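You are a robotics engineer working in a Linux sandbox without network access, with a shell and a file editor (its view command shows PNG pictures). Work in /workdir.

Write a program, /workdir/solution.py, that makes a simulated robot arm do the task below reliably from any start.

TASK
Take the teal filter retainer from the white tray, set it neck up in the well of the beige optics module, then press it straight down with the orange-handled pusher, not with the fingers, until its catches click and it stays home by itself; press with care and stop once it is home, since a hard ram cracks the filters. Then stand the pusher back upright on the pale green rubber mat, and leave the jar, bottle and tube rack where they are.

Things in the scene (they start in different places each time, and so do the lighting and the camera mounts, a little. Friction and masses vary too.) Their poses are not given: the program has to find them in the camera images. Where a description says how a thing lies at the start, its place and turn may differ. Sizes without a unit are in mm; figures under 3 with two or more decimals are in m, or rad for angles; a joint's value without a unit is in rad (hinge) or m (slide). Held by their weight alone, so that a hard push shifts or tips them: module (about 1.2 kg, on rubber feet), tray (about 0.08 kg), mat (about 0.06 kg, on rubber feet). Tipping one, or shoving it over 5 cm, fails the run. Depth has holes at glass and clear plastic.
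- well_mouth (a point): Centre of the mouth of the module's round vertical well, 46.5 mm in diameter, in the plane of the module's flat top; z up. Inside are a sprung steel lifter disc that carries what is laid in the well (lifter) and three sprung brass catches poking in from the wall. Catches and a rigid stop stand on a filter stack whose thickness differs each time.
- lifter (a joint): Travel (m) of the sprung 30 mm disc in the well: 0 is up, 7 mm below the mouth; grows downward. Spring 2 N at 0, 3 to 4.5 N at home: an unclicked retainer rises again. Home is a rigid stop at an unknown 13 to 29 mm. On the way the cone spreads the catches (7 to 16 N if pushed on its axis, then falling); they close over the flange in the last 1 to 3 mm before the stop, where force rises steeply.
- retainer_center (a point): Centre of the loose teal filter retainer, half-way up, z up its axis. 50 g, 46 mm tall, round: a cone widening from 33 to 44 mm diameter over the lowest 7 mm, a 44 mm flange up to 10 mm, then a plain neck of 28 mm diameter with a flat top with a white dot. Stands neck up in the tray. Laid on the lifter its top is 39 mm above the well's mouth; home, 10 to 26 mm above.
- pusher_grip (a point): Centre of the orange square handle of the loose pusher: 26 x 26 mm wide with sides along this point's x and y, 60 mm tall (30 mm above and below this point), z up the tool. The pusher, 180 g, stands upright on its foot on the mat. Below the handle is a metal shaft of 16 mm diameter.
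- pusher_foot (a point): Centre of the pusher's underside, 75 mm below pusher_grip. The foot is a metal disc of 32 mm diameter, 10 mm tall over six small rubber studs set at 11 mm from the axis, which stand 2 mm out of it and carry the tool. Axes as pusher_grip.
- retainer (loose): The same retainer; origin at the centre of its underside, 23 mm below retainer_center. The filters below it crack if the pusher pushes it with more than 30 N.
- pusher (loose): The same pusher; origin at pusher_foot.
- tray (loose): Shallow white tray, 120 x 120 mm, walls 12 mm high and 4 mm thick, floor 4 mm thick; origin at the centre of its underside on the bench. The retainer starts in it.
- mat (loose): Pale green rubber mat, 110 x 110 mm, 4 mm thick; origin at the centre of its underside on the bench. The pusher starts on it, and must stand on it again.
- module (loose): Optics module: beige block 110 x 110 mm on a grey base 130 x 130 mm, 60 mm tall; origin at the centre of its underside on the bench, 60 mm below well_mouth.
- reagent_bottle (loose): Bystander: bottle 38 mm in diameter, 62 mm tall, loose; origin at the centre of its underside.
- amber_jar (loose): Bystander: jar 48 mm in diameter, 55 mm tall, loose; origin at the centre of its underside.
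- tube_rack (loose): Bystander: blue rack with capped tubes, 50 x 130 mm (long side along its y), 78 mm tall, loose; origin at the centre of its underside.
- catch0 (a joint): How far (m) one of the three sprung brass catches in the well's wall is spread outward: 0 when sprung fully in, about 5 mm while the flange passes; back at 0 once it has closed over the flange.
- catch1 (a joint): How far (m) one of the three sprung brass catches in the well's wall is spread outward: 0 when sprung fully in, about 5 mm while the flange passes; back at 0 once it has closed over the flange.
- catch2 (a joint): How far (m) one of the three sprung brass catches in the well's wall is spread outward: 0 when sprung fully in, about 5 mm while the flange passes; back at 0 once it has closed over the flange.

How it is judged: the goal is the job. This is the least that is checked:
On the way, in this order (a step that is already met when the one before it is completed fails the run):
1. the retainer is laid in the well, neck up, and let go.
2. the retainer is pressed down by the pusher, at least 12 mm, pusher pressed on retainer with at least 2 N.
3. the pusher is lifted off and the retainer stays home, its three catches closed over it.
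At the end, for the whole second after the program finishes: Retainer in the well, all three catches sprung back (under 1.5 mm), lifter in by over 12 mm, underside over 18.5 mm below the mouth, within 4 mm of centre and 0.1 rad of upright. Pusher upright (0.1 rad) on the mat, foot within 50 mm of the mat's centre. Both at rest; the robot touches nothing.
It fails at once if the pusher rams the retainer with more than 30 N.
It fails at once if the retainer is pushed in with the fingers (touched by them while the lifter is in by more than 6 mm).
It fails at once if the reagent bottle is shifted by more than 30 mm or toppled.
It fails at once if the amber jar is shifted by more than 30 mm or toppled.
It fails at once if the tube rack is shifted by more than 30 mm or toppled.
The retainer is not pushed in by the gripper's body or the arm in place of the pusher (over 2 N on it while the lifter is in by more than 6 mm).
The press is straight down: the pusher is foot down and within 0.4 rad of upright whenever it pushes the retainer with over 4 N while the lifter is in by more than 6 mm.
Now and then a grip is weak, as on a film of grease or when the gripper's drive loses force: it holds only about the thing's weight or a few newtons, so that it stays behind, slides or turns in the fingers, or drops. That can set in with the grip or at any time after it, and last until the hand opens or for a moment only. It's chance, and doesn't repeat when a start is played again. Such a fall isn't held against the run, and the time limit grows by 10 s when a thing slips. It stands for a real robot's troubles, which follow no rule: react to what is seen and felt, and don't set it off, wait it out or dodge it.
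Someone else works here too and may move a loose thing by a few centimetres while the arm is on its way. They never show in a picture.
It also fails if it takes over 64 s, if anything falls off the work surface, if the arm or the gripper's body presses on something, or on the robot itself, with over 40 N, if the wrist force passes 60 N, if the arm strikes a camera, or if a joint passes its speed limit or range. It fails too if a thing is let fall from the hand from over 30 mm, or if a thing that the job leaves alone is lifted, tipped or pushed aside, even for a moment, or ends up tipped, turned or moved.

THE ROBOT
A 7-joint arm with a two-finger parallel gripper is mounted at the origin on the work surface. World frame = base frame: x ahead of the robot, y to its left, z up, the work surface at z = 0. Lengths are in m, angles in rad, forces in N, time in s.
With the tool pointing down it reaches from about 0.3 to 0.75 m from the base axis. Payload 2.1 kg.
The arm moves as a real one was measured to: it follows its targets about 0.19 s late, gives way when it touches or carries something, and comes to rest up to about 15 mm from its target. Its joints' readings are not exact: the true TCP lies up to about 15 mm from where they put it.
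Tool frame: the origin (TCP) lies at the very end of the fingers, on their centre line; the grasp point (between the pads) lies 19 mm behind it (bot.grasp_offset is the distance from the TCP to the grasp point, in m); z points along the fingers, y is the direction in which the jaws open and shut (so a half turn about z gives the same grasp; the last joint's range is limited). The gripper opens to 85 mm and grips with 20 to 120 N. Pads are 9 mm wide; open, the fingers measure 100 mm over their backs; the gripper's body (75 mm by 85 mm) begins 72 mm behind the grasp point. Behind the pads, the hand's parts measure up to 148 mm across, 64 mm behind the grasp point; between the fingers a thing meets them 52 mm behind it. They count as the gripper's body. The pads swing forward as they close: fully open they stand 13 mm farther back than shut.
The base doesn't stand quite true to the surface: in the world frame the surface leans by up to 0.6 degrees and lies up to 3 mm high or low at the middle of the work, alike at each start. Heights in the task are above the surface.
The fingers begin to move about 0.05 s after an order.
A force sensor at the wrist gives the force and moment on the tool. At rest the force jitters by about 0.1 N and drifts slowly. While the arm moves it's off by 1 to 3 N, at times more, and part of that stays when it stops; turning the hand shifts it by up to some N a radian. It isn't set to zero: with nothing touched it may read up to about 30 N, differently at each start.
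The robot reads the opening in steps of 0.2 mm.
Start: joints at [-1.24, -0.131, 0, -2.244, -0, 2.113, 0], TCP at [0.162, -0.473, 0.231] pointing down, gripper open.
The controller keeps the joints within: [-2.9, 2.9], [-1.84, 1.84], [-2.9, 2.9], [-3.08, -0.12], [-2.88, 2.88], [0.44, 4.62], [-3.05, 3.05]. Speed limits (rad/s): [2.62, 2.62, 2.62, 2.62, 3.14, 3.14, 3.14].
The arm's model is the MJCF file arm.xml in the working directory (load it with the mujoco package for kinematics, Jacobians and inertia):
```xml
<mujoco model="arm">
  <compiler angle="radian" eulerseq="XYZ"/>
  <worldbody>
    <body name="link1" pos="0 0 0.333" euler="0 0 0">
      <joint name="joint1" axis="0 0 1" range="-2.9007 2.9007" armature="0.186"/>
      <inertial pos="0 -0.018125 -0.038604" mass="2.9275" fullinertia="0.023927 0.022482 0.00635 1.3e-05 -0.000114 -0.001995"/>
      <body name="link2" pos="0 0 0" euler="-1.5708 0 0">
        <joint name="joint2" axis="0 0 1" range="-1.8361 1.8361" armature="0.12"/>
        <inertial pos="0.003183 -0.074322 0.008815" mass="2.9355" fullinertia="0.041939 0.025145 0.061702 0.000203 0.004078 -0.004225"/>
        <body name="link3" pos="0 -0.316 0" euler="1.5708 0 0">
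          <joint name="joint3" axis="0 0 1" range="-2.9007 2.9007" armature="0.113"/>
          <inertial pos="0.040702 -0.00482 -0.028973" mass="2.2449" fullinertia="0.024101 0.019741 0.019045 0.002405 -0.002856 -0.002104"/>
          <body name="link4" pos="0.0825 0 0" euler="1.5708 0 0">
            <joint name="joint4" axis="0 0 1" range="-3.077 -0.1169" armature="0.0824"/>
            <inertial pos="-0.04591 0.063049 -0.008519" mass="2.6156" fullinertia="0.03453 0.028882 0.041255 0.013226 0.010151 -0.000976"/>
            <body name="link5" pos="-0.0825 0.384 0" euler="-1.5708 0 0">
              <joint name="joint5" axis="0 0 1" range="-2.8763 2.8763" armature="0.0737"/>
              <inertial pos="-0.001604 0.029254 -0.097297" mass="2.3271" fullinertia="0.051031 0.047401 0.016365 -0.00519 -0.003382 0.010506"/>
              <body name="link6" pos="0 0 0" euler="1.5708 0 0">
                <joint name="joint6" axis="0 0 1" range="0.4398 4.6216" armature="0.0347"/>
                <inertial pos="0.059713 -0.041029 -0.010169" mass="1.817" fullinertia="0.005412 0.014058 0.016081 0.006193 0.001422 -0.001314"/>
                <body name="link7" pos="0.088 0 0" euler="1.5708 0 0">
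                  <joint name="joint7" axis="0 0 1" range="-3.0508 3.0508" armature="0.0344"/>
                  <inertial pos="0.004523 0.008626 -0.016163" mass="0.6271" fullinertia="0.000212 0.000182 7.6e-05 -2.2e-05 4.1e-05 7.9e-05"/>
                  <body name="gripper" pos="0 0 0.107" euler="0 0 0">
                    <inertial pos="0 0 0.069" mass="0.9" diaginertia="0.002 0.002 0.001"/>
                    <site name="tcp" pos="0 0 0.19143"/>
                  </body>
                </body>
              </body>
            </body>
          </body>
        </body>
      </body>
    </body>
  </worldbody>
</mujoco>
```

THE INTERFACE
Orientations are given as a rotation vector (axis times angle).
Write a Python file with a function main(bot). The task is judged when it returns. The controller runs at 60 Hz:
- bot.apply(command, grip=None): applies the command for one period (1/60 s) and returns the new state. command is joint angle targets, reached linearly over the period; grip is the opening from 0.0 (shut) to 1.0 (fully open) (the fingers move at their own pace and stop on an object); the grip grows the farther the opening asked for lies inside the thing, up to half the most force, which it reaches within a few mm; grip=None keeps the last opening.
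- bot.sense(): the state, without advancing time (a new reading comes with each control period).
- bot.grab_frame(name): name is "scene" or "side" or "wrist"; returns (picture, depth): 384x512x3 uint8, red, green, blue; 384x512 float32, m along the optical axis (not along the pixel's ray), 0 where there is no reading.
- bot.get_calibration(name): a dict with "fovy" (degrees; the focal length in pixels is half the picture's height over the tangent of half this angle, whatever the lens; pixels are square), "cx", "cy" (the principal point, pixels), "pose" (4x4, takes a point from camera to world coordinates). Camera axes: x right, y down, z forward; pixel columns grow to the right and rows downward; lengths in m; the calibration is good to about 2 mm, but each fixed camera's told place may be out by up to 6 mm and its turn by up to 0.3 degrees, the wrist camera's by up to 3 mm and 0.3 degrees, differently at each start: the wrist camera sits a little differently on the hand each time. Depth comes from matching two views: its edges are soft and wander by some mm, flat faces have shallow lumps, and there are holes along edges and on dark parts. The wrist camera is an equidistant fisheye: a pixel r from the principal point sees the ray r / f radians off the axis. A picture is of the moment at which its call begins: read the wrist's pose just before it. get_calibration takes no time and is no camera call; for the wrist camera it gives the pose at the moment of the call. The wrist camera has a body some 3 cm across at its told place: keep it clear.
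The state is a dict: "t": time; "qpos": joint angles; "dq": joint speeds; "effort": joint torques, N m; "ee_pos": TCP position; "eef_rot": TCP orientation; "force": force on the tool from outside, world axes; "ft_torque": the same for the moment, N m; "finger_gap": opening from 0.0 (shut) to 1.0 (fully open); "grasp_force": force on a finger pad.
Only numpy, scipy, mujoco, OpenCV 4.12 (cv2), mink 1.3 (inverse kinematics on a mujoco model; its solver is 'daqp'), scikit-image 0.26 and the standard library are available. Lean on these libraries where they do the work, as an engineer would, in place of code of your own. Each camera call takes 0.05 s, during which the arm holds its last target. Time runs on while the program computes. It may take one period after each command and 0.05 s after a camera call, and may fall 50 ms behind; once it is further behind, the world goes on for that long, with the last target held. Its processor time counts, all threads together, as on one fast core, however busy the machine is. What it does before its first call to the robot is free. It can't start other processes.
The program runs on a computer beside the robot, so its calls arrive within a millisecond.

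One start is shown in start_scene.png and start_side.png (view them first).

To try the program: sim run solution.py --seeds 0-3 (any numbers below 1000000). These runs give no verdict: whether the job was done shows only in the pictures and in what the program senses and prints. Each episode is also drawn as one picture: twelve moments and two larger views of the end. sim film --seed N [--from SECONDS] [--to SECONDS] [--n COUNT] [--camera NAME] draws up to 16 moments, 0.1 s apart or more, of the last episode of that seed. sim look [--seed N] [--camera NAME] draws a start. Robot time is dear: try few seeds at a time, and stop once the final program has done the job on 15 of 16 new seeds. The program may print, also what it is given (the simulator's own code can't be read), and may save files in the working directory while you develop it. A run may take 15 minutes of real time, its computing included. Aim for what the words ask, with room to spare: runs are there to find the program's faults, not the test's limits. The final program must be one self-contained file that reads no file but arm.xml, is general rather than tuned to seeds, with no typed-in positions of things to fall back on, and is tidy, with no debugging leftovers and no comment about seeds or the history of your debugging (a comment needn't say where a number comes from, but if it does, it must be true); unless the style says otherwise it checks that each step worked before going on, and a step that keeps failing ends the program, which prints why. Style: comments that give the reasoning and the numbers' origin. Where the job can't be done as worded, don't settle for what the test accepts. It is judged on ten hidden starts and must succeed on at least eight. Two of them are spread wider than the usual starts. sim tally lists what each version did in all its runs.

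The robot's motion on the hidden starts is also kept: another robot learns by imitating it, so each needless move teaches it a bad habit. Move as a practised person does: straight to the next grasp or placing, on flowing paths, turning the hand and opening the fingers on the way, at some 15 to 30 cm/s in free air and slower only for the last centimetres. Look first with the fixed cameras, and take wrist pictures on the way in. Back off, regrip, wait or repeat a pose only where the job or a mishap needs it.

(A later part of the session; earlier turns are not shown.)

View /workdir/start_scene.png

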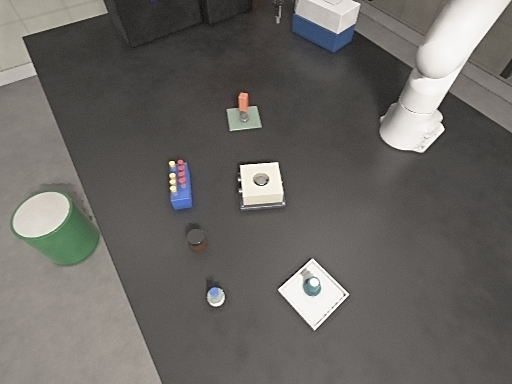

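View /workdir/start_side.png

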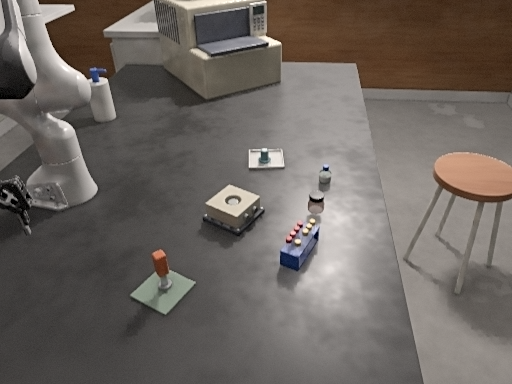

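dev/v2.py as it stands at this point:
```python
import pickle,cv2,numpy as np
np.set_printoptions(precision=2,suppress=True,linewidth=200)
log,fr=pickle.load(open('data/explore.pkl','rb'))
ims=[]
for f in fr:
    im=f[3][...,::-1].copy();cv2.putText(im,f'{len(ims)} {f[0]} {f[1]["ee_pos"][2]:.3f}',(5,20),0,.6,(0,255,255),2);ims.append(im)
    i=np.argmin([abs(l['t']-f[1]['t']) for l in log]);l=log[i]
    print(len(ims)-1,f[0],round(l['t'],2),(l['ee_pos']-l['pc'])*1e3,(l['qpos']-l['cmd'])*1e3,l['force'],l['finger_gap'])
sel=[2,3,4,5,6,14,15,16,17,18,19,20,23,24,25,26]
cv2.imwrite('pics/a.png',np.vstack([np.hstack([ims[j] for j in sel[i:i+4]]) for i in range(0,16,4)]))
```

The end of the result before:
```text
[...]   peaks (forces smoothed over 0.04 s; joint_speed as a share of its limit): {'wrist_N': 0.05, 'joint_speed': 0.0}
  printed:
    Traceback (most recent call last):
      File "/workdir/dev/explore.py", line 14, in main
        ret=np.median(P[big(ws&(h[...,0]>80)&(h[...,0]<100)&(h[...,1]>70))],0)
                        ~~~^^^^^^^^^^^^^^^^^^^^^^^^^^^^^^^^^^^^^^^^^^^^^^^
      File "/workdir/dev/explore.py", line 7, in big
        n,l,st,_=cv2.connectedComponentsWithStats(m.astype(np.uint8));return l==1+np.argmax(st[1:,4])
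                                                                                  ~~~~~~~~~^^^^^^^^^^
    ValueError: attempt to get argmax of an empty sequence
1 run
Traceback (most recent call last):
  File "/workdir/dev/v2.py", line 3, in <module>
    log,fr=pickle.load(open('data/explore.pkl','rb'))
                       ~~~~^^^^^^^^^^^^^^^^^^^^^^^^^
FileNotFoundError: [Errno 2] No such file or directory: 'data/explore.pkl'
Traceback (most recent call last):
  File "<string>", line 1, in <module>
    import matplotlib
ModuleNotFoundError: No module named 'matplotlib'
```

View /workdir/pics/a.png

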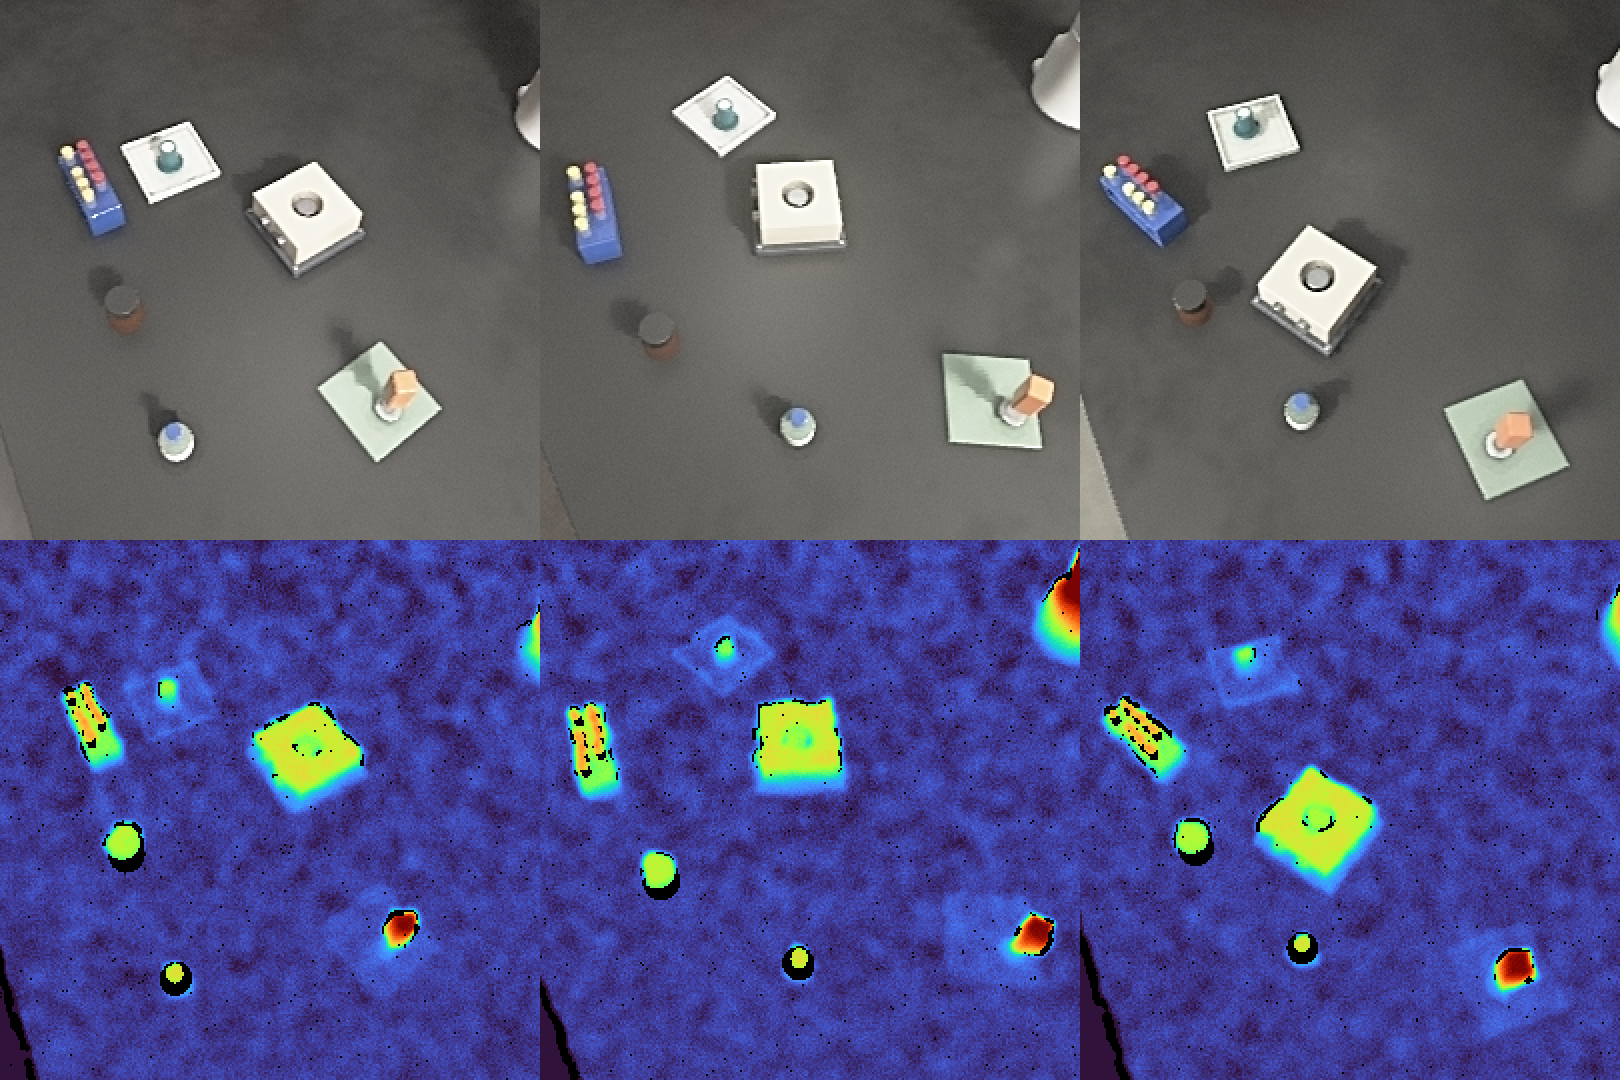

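```bash
cd /workdir; cat > dev/v3.py <<'E'
import pickle,glob,cv2,numpy as np
np.set_printoptions(linewidth=220)
ds=[pickle.load(open(f,'rb')) for f in sorted(glob.glob('data/start*'))]
h=cv2.cvtColor(ds[0]['scene'][1],cv2.COLOR_RGB2HSV)
for k in range(3): print(h[158:180:2,216:234:2,k])
print('pus');
for k in range(3): print(h[274:298:3,332:352:3,k])
print('mat',h[305,330],'mod',h[180,300],'tray',h[180,220],'jar',h[251,203])
for d in ds:
    for n in('scene','side'):
        h=cv2.cvtColor(d[n][1],cv2.COLOR_RGB2HSV);m=(h[...,0]>80)&(h[...,0]<100)&(h[...,1]>70);print(n,m.sum(),end=' ')
E
python dev/v3.py
```

```text
[[21 24 27 34 40 36 30 24 25]
 [25 27 38 50 60 54 42 30 30]
 [25 33 51  0 80 73 60 38 30]
 [27 38 68  0 90 83 78 53 30]
 [30 47 78 85 89 89 87 75 45]
 [34 64 84 89 90 90 89 84 60]
 [42 78 87 90 90 91 90 87 75]
 [42 80 89 90 92 92 91 87 73]
 [36 75 86 90 91 90 89 81 50]
 [30 45 73 84 86 85 76 55 35]
 [24 30 40 54 55 50 40 35 30]]
[[12 17 12  8  6  5  5  5  6]
 [20 13  9 10 12  6  5  4  4]
 [14 11 11  0  3  7  4  4  4]
 [13 10 13  0  2 13 11  4  4]
 [ 8  9 20 33 36 41 26  8  4]
 [ 7 10 29 46 52 52 42 28  4]
 [ 5 18 42 53 56 56 49 56  8]
 [ 5 18 61 64 70 66 68 51  7]
 [ 5  9 54 62 72 72 56 15  6]
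 [ 4  6  9 22 31 21 12  6  6]
 [ 5  5  6  5  7  7  6  6  6]]
[[208 153 191 217 247 250 246 243 243]
 [140 193 221 149 106 217 248 245 244]
 [203 203 160 255 255 242 240 246 245]
 [197 203 162 255 255 251 231 250 246]
 [245 209 151 148 169 155 177 251 249]
 [246 171 140 143 161 166 162 147 255]
 [242 144 129 145 165 172 166 101 249]
 [247 166 100 132 146 155 123 105 255]
 [247 236  94 120 124 113 110 224 246]
 [244 244 243 188 165 202 233 237 243]
 [243 243 243 243 235 235 241 241 245]]
pus
[[48 37 24 20 15 12 17]
 [43 18 16 17 16 14 15]
 [38 15 15 18 18 16 18]
 [27 14 14 18 18 19 26]
 [23 14 13 17 16 19 36]
 [18 13 14 14 15 24 46]
 [18 14 15 16 21 42 51]
 [25 18 20 30 41 48 51]]
[[ 19  20  30  34 106  53  17]
 [ 21  60  74  80  80  62  28]
 [ 22 104  83  86  85  66  48]
 [ 36  86  86  80  80  65  24]
 [ 38  81  93  73  84  58  21]
 [ 45  87  94 100  84  32  19]
 [ 33  69  76  76  40  21  18]
 [ 15  29  25  26  22  19  18]]
[[225 229 236 255  91 106 106]
 [223 175 252 250 254 215 110]
 [232 125 255 250 248 248  95]
 [140 140 232 246 243 238 222]
 [140 144 214 255 231 223 230]
 [135 179 248 240 225 228 226]
 [186 227 244 233 247 223 225]
 [189 199 234 195 222 225 224]]
mat [ 47  21 220] mod [ 25  13 244] tray [ 25   6 240] jar [  9  91 120]
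scene 8 side 35 scene 0 side 2 scene 5 side 34 scene 1 side 0 scene 0 side 0 scene 1 side 13
```

```bash
cd /workdir; sed -i 's/(h\[...,0\]<100)&(h\[...,1\]>70)/(h[...,0]<100)\&(h[...,1]>35)/' dev/explore.py; sim run dev/explore.py --seeds 0; python dev/v2.py
```

View /workdir/pics/a.png

```text
seed 0: ran (31.62 s, 0.07 s of it while the program computed)
  peaks (forces smoothed over 0.04 s; joint_speed as a share of its limit): {'wrist_N': 2.38, 'joint_speed': 0.64}
  printed:
    [ 0.53413598 -0.25172435  0.01752131] [0.47018441 0.33138421 0.1060719 ] [ 0.53228735 -0.04582607  0.05889789]
seed 0 drawn, picture: /workdir/pics/film_8_0.png
1 run
0 retmv 0.55 [-22.7  -14.31   3.81] [-53.12  13.89   0.04  26.51   0.   -16.37  29.21] [ 1.4   4.45 -8.2 ] 1.000983606557377
1 retmv 1.1 [-53.7  -32.92   9.28] [-133.82  -13.14    6.67   14.62   -0.04  -44.03   74.02] [ 1.09  4.28 -8.  ] 1.000983606557377
2 retmv 1.65 [-56.45 -21.38   9.43] [-105.63 -104.06   12.   -101.79    0.07   -7.89   97.73] [ 0.52  5.1  -6.86] 1.000983606557377
3 retmv 2.2 [-20.33  -1.28   1.74] [-29.75 -49.48  12.01 -62.47   0.23   9.98  51.5 ] [-0.82  3.61 -7.66] 1.000983606557377
4 ret 3.65 [-2.55  2.75 -2.17] [ -9.66  -7.95  11.57 -17.49   0.24  10.82  18.64] [-0.67  3.41 -7.86] 1.000983606557377
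5 ret 5.0 [-0.95  2.15 -3.96] [ -9.62  12.11  11.34  10.48   0.41 -14.52  18.37] [-0.79  3.43 -7.64] 1.000983606557377
6 ret 6.35 [-1.12  2.41 -2.3 ] [ -9.53   7.96  11.24   9.44   0.58 -16.59  18.13] [-0.56  3.45 -7.65] 0.6505386416861827
7 step 7.1 [-2.09  2.39 -2.29] [-10.27   5.73  11.24   5.89   0.58 -15.14  17.41] [-0.59  3.53 -7.74] 0.6505386416861827
8 step 7.85 [-3.08  2.37 -2.3 ] [-10.99   3.51  11.22   2.3    0.57 -13.69  16.69] [-0.61  3.37 -7.82] 0.6505386416861827
9 step 8.6 [-4.79  2.8  -2.27] [-11.54  -0.97  11.22  -4.81   0.56 -10.82  15.25] [-0.62  3.35 -7.6 ] 0.6505386416861827
10 step 9.35 [-2.79  2.79 -2.27] [-10.13   3.52  11.22   2.34   0.56 -13.46  16.69] [-0.56  3.3  -7.69] 0.6505386416861827
11 step 10.1 [-0.95  2.44 -2.28] [ -8.68   7.99  10.62   9.42   0.56 -16.08  18.12] [-0.68  3.17 -7.57] 0.6505386416861827
12 ret 11.45 [ 4.14 -0.41 -0.69] [-8.81  4.93 10.72  2.57  0.24 11.94 18.16] [-0.87  3.36 -7.94] 0.6505386416861827
13 modmv 11.83 [  4.64 -25.94  -1.41] [-48.4   37.2   10.68  45.67   0.21  -0.52 -25.05] [-1.1   2.25 -7.72] 0.6505386416861827
14 modmv 12.22 [  9.04 -63.02  -7.64] [-114.16   94.28   10.53  108.78    0.13  -29.61 -115.39] [-0.54  1.44 -7.38] 0.6505386416861827
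15 modmv 12.6 [  7.45 -30.86  -4.21] [-65.71  52.67  10.54  61.6    0.07 -30.86 -73.19] [-0.4   4.48 -7.17] 0.6505386416861827
16 mod 13.85 [ 2.72 -0.81 -4.09] [ -8.86  27.84   7.63  29.01   0.07 -21.5  -14.01] [-0.62  3.18 -7.69] 0.6505386416861827
17 mod 15.2 [-2.09 -0.23 -3.13] [ -8.87  10.58   7.65   9.42   0.29 -15.5  -14.14] [-0.79  3.18 -7.62] 0.6505386416861827
18 mod 17.35 [-1.11 -0.21  0.76] [ -8.82   4.17   7.63  12.58   0.4  -23.02 -14.22] [-0.62  3.33 -7.76] 0.6505386416861827
19 mod 19.2 [ 3.06 -0.67 -7.09] [-8.75 17.13  7.51 -0.01  0.32 23.44 17.02] [-0.69  0.7  -8.  ] 0.6505386416861827
20 mod 21.35 [ 2.65 -0.76 -7.21] [ -9.01  17.13   7.55  -0.02   0.22  22.11 -15.41] [ 1.32  4.74 -7.88] 0.6505386416861827
21 mod 23.0 [ 2.59 -0.86 -4.05] [-8.61  6.83  7.41 -4.63  0.01 19.   17.41] [-0.49  3.36 -7.88] 0.6505386416861827
22 pusmv 23.38 [ 11.04 -45.82  -4.17] [-93.01  36.35   7.3   31.32  -0.04  11.16 -78.09] [-0.77  1.55 -7.69] 0.6505386416861827
23 pusmv 23.77 [  29.76 -107.74   -5.92] [-219.34   15.36    7.52    2.54   -0.04   11.96 -223.92] [-0.43  2.83 -6.56] 0.6505386416861827
24 pusmv 24.15 [  3.87 -56.13  -0.65] [-107.04  -83.23   17.15 -111.58    0.25   41.77 -112.87] [-1.6   4.5  -7.12] 0.6505386416861827
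25 pus 25.4 [-0.42 -2.18 -3.2 ] [-11.41  -8.     8.48 -21.59   0.28  22.83 -12.72] [-0.9   3.35 -7.84] 0.6505386416861827
26 pus 26.75 [-0.92 -2.31 -3.67] [-11.47  11.81   8.55  10.46   0.48 -16.33 -12.85] [-0.83  3.16 -7.71] 0.6505386416861827
27 pus 27.9 [-0.9  -2.31 -3.67] [-11.47  11.82   8.53  10.44   0.49 -16.23 -12.83] [-0.87  3.1  -7.67] 0.4491334894613583
28 pus 29.05 [-0.89 -2.3  -3.67] [-11.47  11.84   8.54  10.46   0.48 -16.2  -12.82] [-0.94  3.28 -7.66] 0.3303044496487119
29 pus 30.2 [-0.89 -2.29 -3.66] [-11.48  11.82   8.55  10.47   0.5  -16.21 -12.85] [-0.77  3.17 -7.82] 0.0
```

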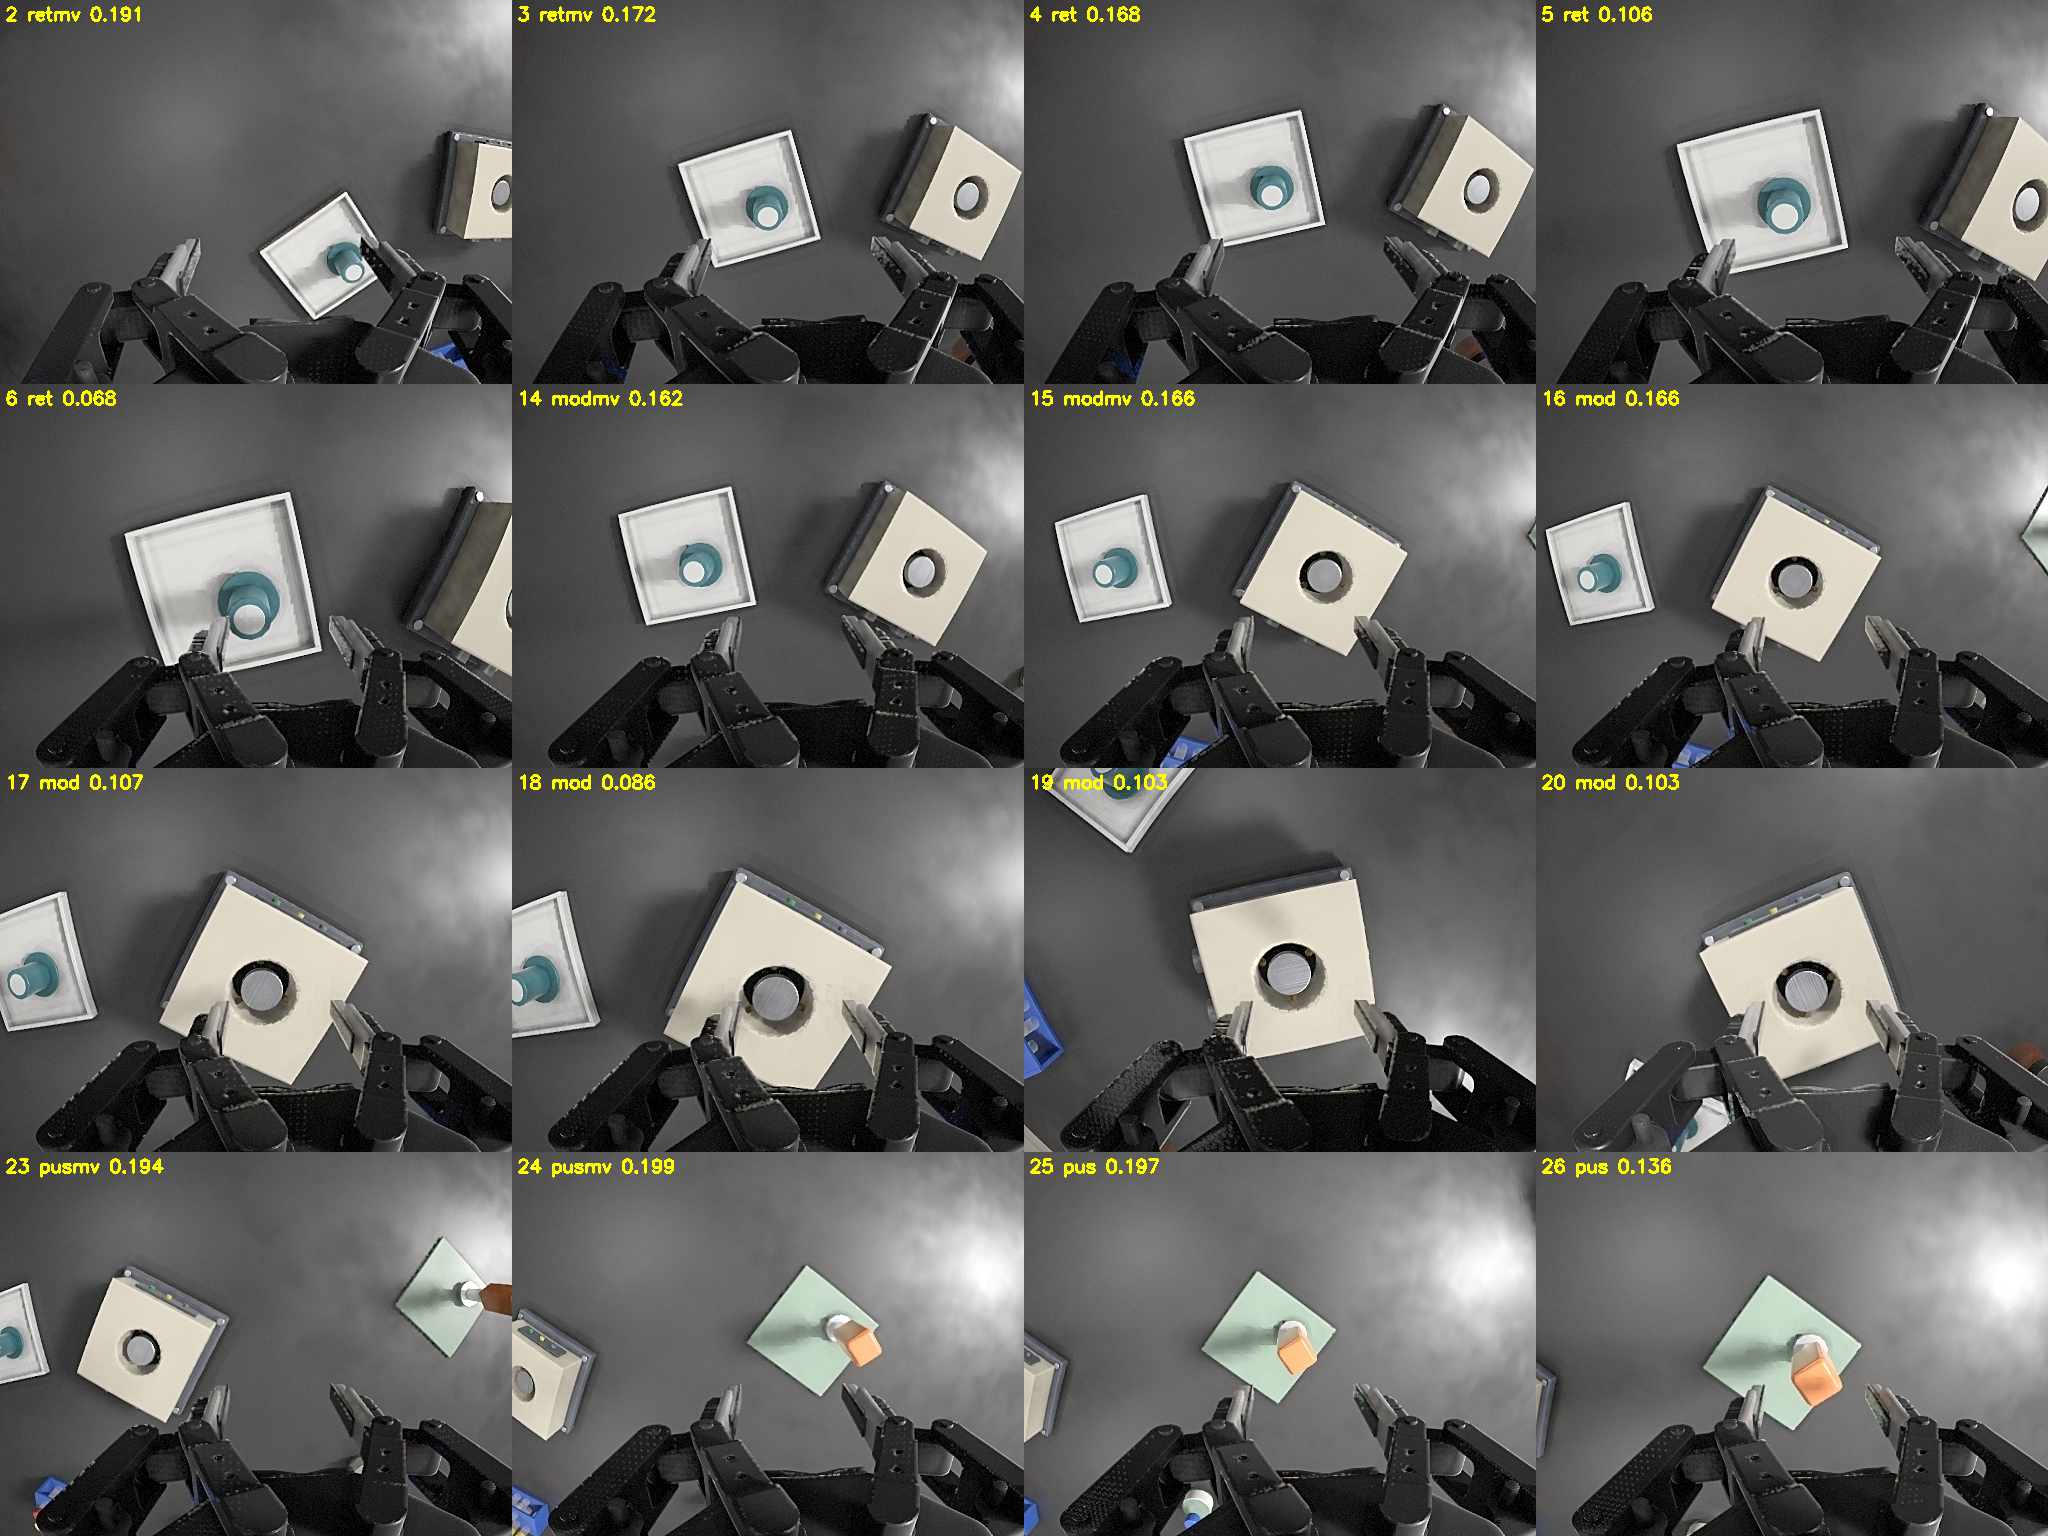

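```bash
cd /workdir; cat > dev/id.py <<'E'
import pickle,cv2,numpy as np,mujoco
np.set_printoptions(precision=3,suppress=True,linewidth=200)
log,fr=pickle.load(open('data/explore.pkl','rb'))
g=lambda k:np.array([l[k] for l in log])
t,q,dq,c,e=g('t'),g('qpos'),g('dq'),g('cmd'),g('effort')
m=mujoco.MjModel.from_xml_path('arm.xml');d=mujoco.MjData(m)
G=[];Js=[];Ms=[]
for qq,v in zip(q,dq):
    d.qpos[:]=qq;d.qvel[:]=v;mujoco.mj_forward(m,d);G.append(d.qfrc_bias.copy());J=np.zeros((6,7));mujoco.mj_jacSite(m,d,J[:3],J[3:],0);Js.append(J)
G=np.array(G);Js=np.array(Js)
ddq=np.gradient(dq,t,axis=0)
for dl in (0,1,2,3,4):
  ci=np.array([np.interp(t-dl/60,t,c[:,j]) for j in range(7)]).T
  print('delay',dl)
  for j in (0,1,2,3,5,6):
    mv=abs(dq[:,j])>.01
    A=np.c_[dq[:,j],np.sign(dq[:,j]),np.ones(len(t)),ddq[:,j]];y=(ci-q)[:,j]
    k=np.linalg.lstsq(A[mv],y[mv],rcond=None)[0]
    A2=np.c_[y,dq[:,j],np.ones(len(t))];k2=np.linalg.lstsq(A2,(e-G)[:,j],rcond=None)[0]
    print(j,k*[1,1e3,1e3,1e3],'%.2f'%((y-A@k)[mv].std()*1e3),'eff',k2,((e-G)[:,j]-A2@k2).std().round(3))
for i in range(0,200,6): print(round(t[i],2),(c-q)[i]*1e3,dq[i],(e-G)[i])
E
python dev/id.py
```

```text
delay 0
0 [ 0.167  7.973  7.973 15.852] 8.47 eff [ 88.094 -14.725  -0.582] 0.437
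1 [  0.186  14.169 -10.223  24.888] 11.77 eff [ 61.089 -10.19   -0.707] 0.668
2 [-0.078  4.095 -9.114  4.787] 3.08 eff [154.92   -9.725   1.022] 0.704
3 [ 0.259  8.566 -4.479 16.767] 13.84 eff [28.048 -3.126  0.316] 0.611
5 [ 0.161 23.22  -1.607 16.077] 5.63 eff [20.632 -2.98   0.138] 0.294
6 [ 0.195 17.482 -2.419 12.063] 11.48 eff [11.967 -2.127  0.005] 0.227
delay 1
0 [ 0.153  7.09   7.09  13.799] 6.70 eff [104.864 -15.945  -0.738] 0.406
1 [  0.18   13.266 -10.339  22.483] 11.05 eff [ 65.5   -10.574  -0.663] 0.668
2 [-0.078  4.09  -9.12   4.787] 3.08 eff [154.654  -9.689   1.019] 0.704
3 [ 0.248  8.073 -4.784 14.093] 13.31 eff [28.777 -2.95   0.32 ] 0.616
5 [ 0.153 22.627 -1.484 13.925] 5.24 eff [22.29  -3.154  0.133] 0.272
6 [ 0.181 16.178 -2.869  9.341] 10.32 eff [14.716 -2.477  0.013] 0.199
delay 2
0 [ 0.14   6.29   6.29  11.854] 4.86 eff [127.963 -17.563  -0.955] 0.355
1 [  0.172  12.368 -10.428  20.065] 10.45 eff [ 69.614 -10.762  -0.621] 0.677
2 [-0.078  4.085 -9.125  4.788] 3.08 eff [154.393  -9.655   1.017] 0.705
3 [ 0.237  7.565 -5.072 11.47 ] 12.88 eff [29.024 -2.613  0.322] 0.622
5 [ 0.143 22.11  -1.378 11.782] 4.98 eff [23.866 -3.252  0.129] 0.25
6 [ 0.166 15.203 -3.189  6.782] 9.48 eff [17.601 -2.761  0.021] 0.166
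delay 3
0 [0.126 5.566 5.566 9.901] 3.61 eff [157.836 -19.358  -1.235] 0.3
1 [  0.164  11.51  -10.501  17.638] 10.01 eff [ 73.089 -10.688  -0.586] 0.696
2 [-0.078  4.081 -9.13   4.792] 3.08 eff [154.129  -9.623   1.015] 0.705
3 [ 0.225  7.045 -5.34   8.881] 12.56 eff [28.713 -2.114  0.32 ] 0.63
5 [ 0.132 21.678 -1.29   9.674] 4.83 eff [25.29  -3.261  0.125] 0.228
6 [ 0.15  14.551 -3.382  4.384] 9.02 eff [20.072 -2.882  0.028] 0.134
delay 4
0 [0.113 4.924 4.924 7.891] 3.79 eff [188.654 -20.392  -1.522] 0.314
1 [  0.156  10.702 -10.561  15.215] 9.73 eff [ 75.508 -10.286  -0.561] 0.726
2 [-0.078  4.076 -9.134  4.797] 3.08 eff [153.861  -9.594   1.012] 0.705
3 [ 0.213  6.525 -5.592  6.323] 12.34 eff [27.817 -1.474  0.316] 0.639
5 [ 0.12  21.33  -1.218  7.629] 4.77 eff [26.504 -3.169  0.121] 0.207
6 [ 0.134 14.217 -3.449  2.166] 8.85 eff [21.491 -2.765  0.032] 0.119
0.07 [-0.02  -1.121  0.019 -1.557  0.     1.803  0.019] [ 0.001  0.    -0.     0.     0.001 -0.     0.   ] [-0.24  -0.19  -0.273  0.034 -0.    -0.015  0.038]
0.17 [ 1.138 -1.377  0.025 -2.082  0.009  2.04  -0.536] [-0.     0.002  0.     0.    -0.001  0.     0.   ] [-0.217 -0.053 -0.279 -0.113 -0.005  0.024  0.053]
0.27 [ 6.91  -2.777  0.024 -4.662 -0.009  3.311 -3.202] [ 0.     0.002 -0.001  0.001  0.    -0.    -0.001] [ 0.139 -0.075  0.025 -0.19   0.005 -0.011 -0.004]
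0.37 [ 19.702  -5.734   0.028 -10.342   0.004   6.159  -9.265] [ 0.018  0.001 -0.001  0.001  0.001  0.001 -0.   ] [ 1.11  -0.066  0.791 -0.43  -0.004  0.002 -0.188]
0.47 [ 37.263 -10.007   0.069 -18.839  -0.002  10.887 -19.381] [ 0.09   0.     0.    -0.012 -0.    -0.     0.   ] [ 1.813 -0.102  1.439 -0.719 -0.044  0.038 -0.401]
0.62 [ 45.672 -14.661  -0.435 -26.004   0.016  17.64  -27.642] [ 0.241 -0.     0.007 -0.045 -0.    -0.    -0.082] [ 2.178 -0.524  1.813 -0.761 -0.012  0.327 -0.438]
0.72 [ 64.967 -18.288  -2.392 -33.469   0.023  26.176 -41.983] [ 0.245 -0.     0.021 -0.047 -0.001  0.001 -0.062] [ 1.075 -0.836  0.713 -0.56  -0.06   0.529 -0.477]
0.82 [ 89.529 -18.832  -3.359 -38.775   0.017  35.511 -52.028] [ 0.343 -0.001  0.001 -0.063 -0.     0.03  -0.162] [ 2.285 -0.891  1.854 -0.728  0.019  0.662 -0.455]
0.92 [111.    -14.12   -3.706 -37.638   0.034  41.121 -58.952] [ 0.471 -0.     0.006 -0.087  0.     0.077 -0.198] [ 2.647 -0.721  2.22  -0.658  0.073  0.659 -0.45 ]
1.02 [126.2    -2.316  -4.882 -28.318   0.068  43.606 -66.648] [ 0.586  0.001  0.018 -0.094 -0.     0.104 -0.214] [ 2.296 -0.186  1.938 -0.485  0.063  0.676 -0.458]
1.17 [100.656  14.384  -8.316  -8.901   0.043  38.023 -63.771] [ 0.697  0.061  0.024 -0.033  0.     0.12  -0.246] [ 1.367  0.698  1.05  -0.363  0.042  0.688 -0.493]
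1.27 [110.191  34.437 -11.623   9.933   0.04   37.845 -82.707] [ 0.554  0.092  0.023 -0.     0.     0.105 -0.181] [-0.635  0.295 -0.902 -0.131 -0.09   0.677 -0.562]
1.37 [123.707  58.676 -12.04   36.733   0.019  33.007 -91.041] [ 0.57   0.13  -0.004  0.002 -0.001  0.155 -0.336] [ 1.503  0.744  0.873  0.964  0.012  0.633 -0.464]
1.47 [127.208  81.744 -11.987  66.899  -0.012  23.666 -93.491] [ 0.637  0.214 -0.002  0.095  0.     0.137 -0.35 ] [ 1.482  0.65   0.923  1.76   0.026  0.734 -0.43 ]
1.57 [118.509  97.602 -11.961  90.026  -0.018  14.534 -96.283] [ 0.657  0.304  0.001  0.224  0.     0.1   -0.342] [ 0.488  0.454  0.202  1.759 -0.013  0.736 -0.436]
1.72 [ 73.156  85.575 -12.062  86.399  -0.084   4.245 -80.717] [ 0.572  0.389 -0.001  0.355  0.     0.04  -0.343] [-0.723 -0.013 -0.798  1.483 -0.062  0.693 -0.443]
1.82 [ 64.308  86.01  -12.077  91.881  -0.097   0.202 -88.109] [ 0.386  0.343 -0.004  0.315  0.     0.008 -0.254] [-1.734 -0.834 -1.741  1.278 -0.159  0.661 -0.498]
1.92 [ 60.768  84.693 -12.043  94.926  -0.182  -3.038 -84.276] [ 0.306  0.325 -0.001  0.324  0.     0.001 -0.331] [ 0.003 -0.528 -0.539  1.449 -0.125  0.64  -0.426]
2.02 [ 53.249  77.122 -12.006  89.414  -0.198  -6.149 -73.257] [ 0.282  0.315 -0.001  0.331  0.001  0.001 -0.294] [ 0.14  -0.478 -0.483  1.179 -0.114  0.46  -0.391]
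2.12 [ 41.04   63.475 -11.994  76.424  -0.222  -8.629 -61.227] [ 0.241  0.285 -0.001  0.303  0.     0.001 -0.227] [-0.388 -0.672 -0.893  1.002 -0.133  0.277 -0.387]
2.27 [ 19.729  35.692 -11.989  48.176  -0.222 -10.163 -42.143] [ 0.138  0.201 -0.     0.208  0.001 -0.    -0.136] [-0.935 -1.008 -1.422  0.954 -0.175  0.104 -0.376]
2.37 [ 12.756  22.87  -11.97   35.416  -0.245 -10.751 -34.934] [ 0.058  0.124 -0.001  0.128 -0.     0.001 -0.086] [-0.779 -1.119 -1.434  1.034 -0.223  0.025 -0.401]
2.47 [  9.863  13.839 -11.958  25.982  -0.248 -10.823 -27.629] [ 0.01   0.067 -0.001  0.073 -0.001 -0.    -0.065] [-0.165 -0.935 -1.025  1.073 -0.211 -0.034 -0.372]
2.57 [  9.686   9.348 -11.845  20.73   -0.227 -10.814 -22.656] [-0.001  0.025 -0.004  0.034  0.    -0.    -0.035] [ 0.094 -0.672 -0.796  1.043 -0.213 -0.086 -0.394]
2.67 [  9.672   7.98  -11.617  18.537  -0.274 -10.836 -20.307] [-0.001  0.003 -0.002  0.012 -0.001  0.001 -0.015] [ 0.112 -0.417 -0.789  1.042 -0.208 -0.116 -0.393]
2.77 [  9.687   7.948 -11.601  17.837  -0.243 -10.816 -19.325] [ 0.     0.     0.     0.004 -0.    -0.    -0.006] [ 0.09  -0.346 -0.811  1.016 -0.21  -0.115 -0.391]
2.87 [  9.665   7.943 -11.594  17.523  -0.244 -10.808 -18.945] [-0.    -0.    -0.001  0.001 -0.001  0.001 -0.003] [ 0.091 -0.356 -0.808  1.029 -0.209 -0.128 -0.398]
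2.97 [  9.682   7.947 -11.589  17.505  -0.262 -10.833 -18.753] [-0.001  0.001  0.    -0.001 -0.     0.001 -0.002] [ 0.093 -0.352 -0.79   1.066 -0.206 -0.109 -0.395]
3.07 [  9.686   7.932 -11.554  17.497  -0.251 -10.819 -18.698] [ 0.001  0.    -0.     0.    -0.    -0.     0.001] [ 0.104 -0.347 -0.81   1.046 -0.2   -0.12  -0.411]
3.17 [  9.692   7.943 -11.572  17.45   -0.242 -10.838 -18.645] [ 0.     0.    -0.001  0.    -0.     0.001 -0.   ] [ 0.099 -0.356 -0.795  1.061 -0.202 -0.106 -0.38 ]
3.27 [  9.664   7.953 -11.584  17.482  -0.25  -10.819 -18.64 ] [ 0.    -0.     0.001 -0.001  0.001  0.001  0.001] [ 0.091 -0.358 -0.79   1.066 -0.201 -0.125 -0.404]
3.37 [  9.678   7.937 -11.559  17.492  -0.26  -10.821 -18.633] [-0.001  0.001 -0.    -0.001 -0.001  0.     0.   ] [ 0.109 -0.371 -0.803  1.048 -0.208 -0.107 -0.382]
3.47 [  9.641   7.94  -11.57   17.488  -0.237 -10.834 -18.649] [ 0.    -0.001  0.001  0.    -0.    -0.     0.   ] [ 0.103 -0.359 -0.799  1.054 -0.216 -0.13  -0.399]
3.57 [  9.666   7.933 -11.57   17.476  -0.237 -10.817 -18.67 ] [ 0.    -0.     0.    -0.001  0.    -0.    -0.   ] [ 0.092 -0.347 -0.802  1.054 -0.207 -0.111 -0.385]
```

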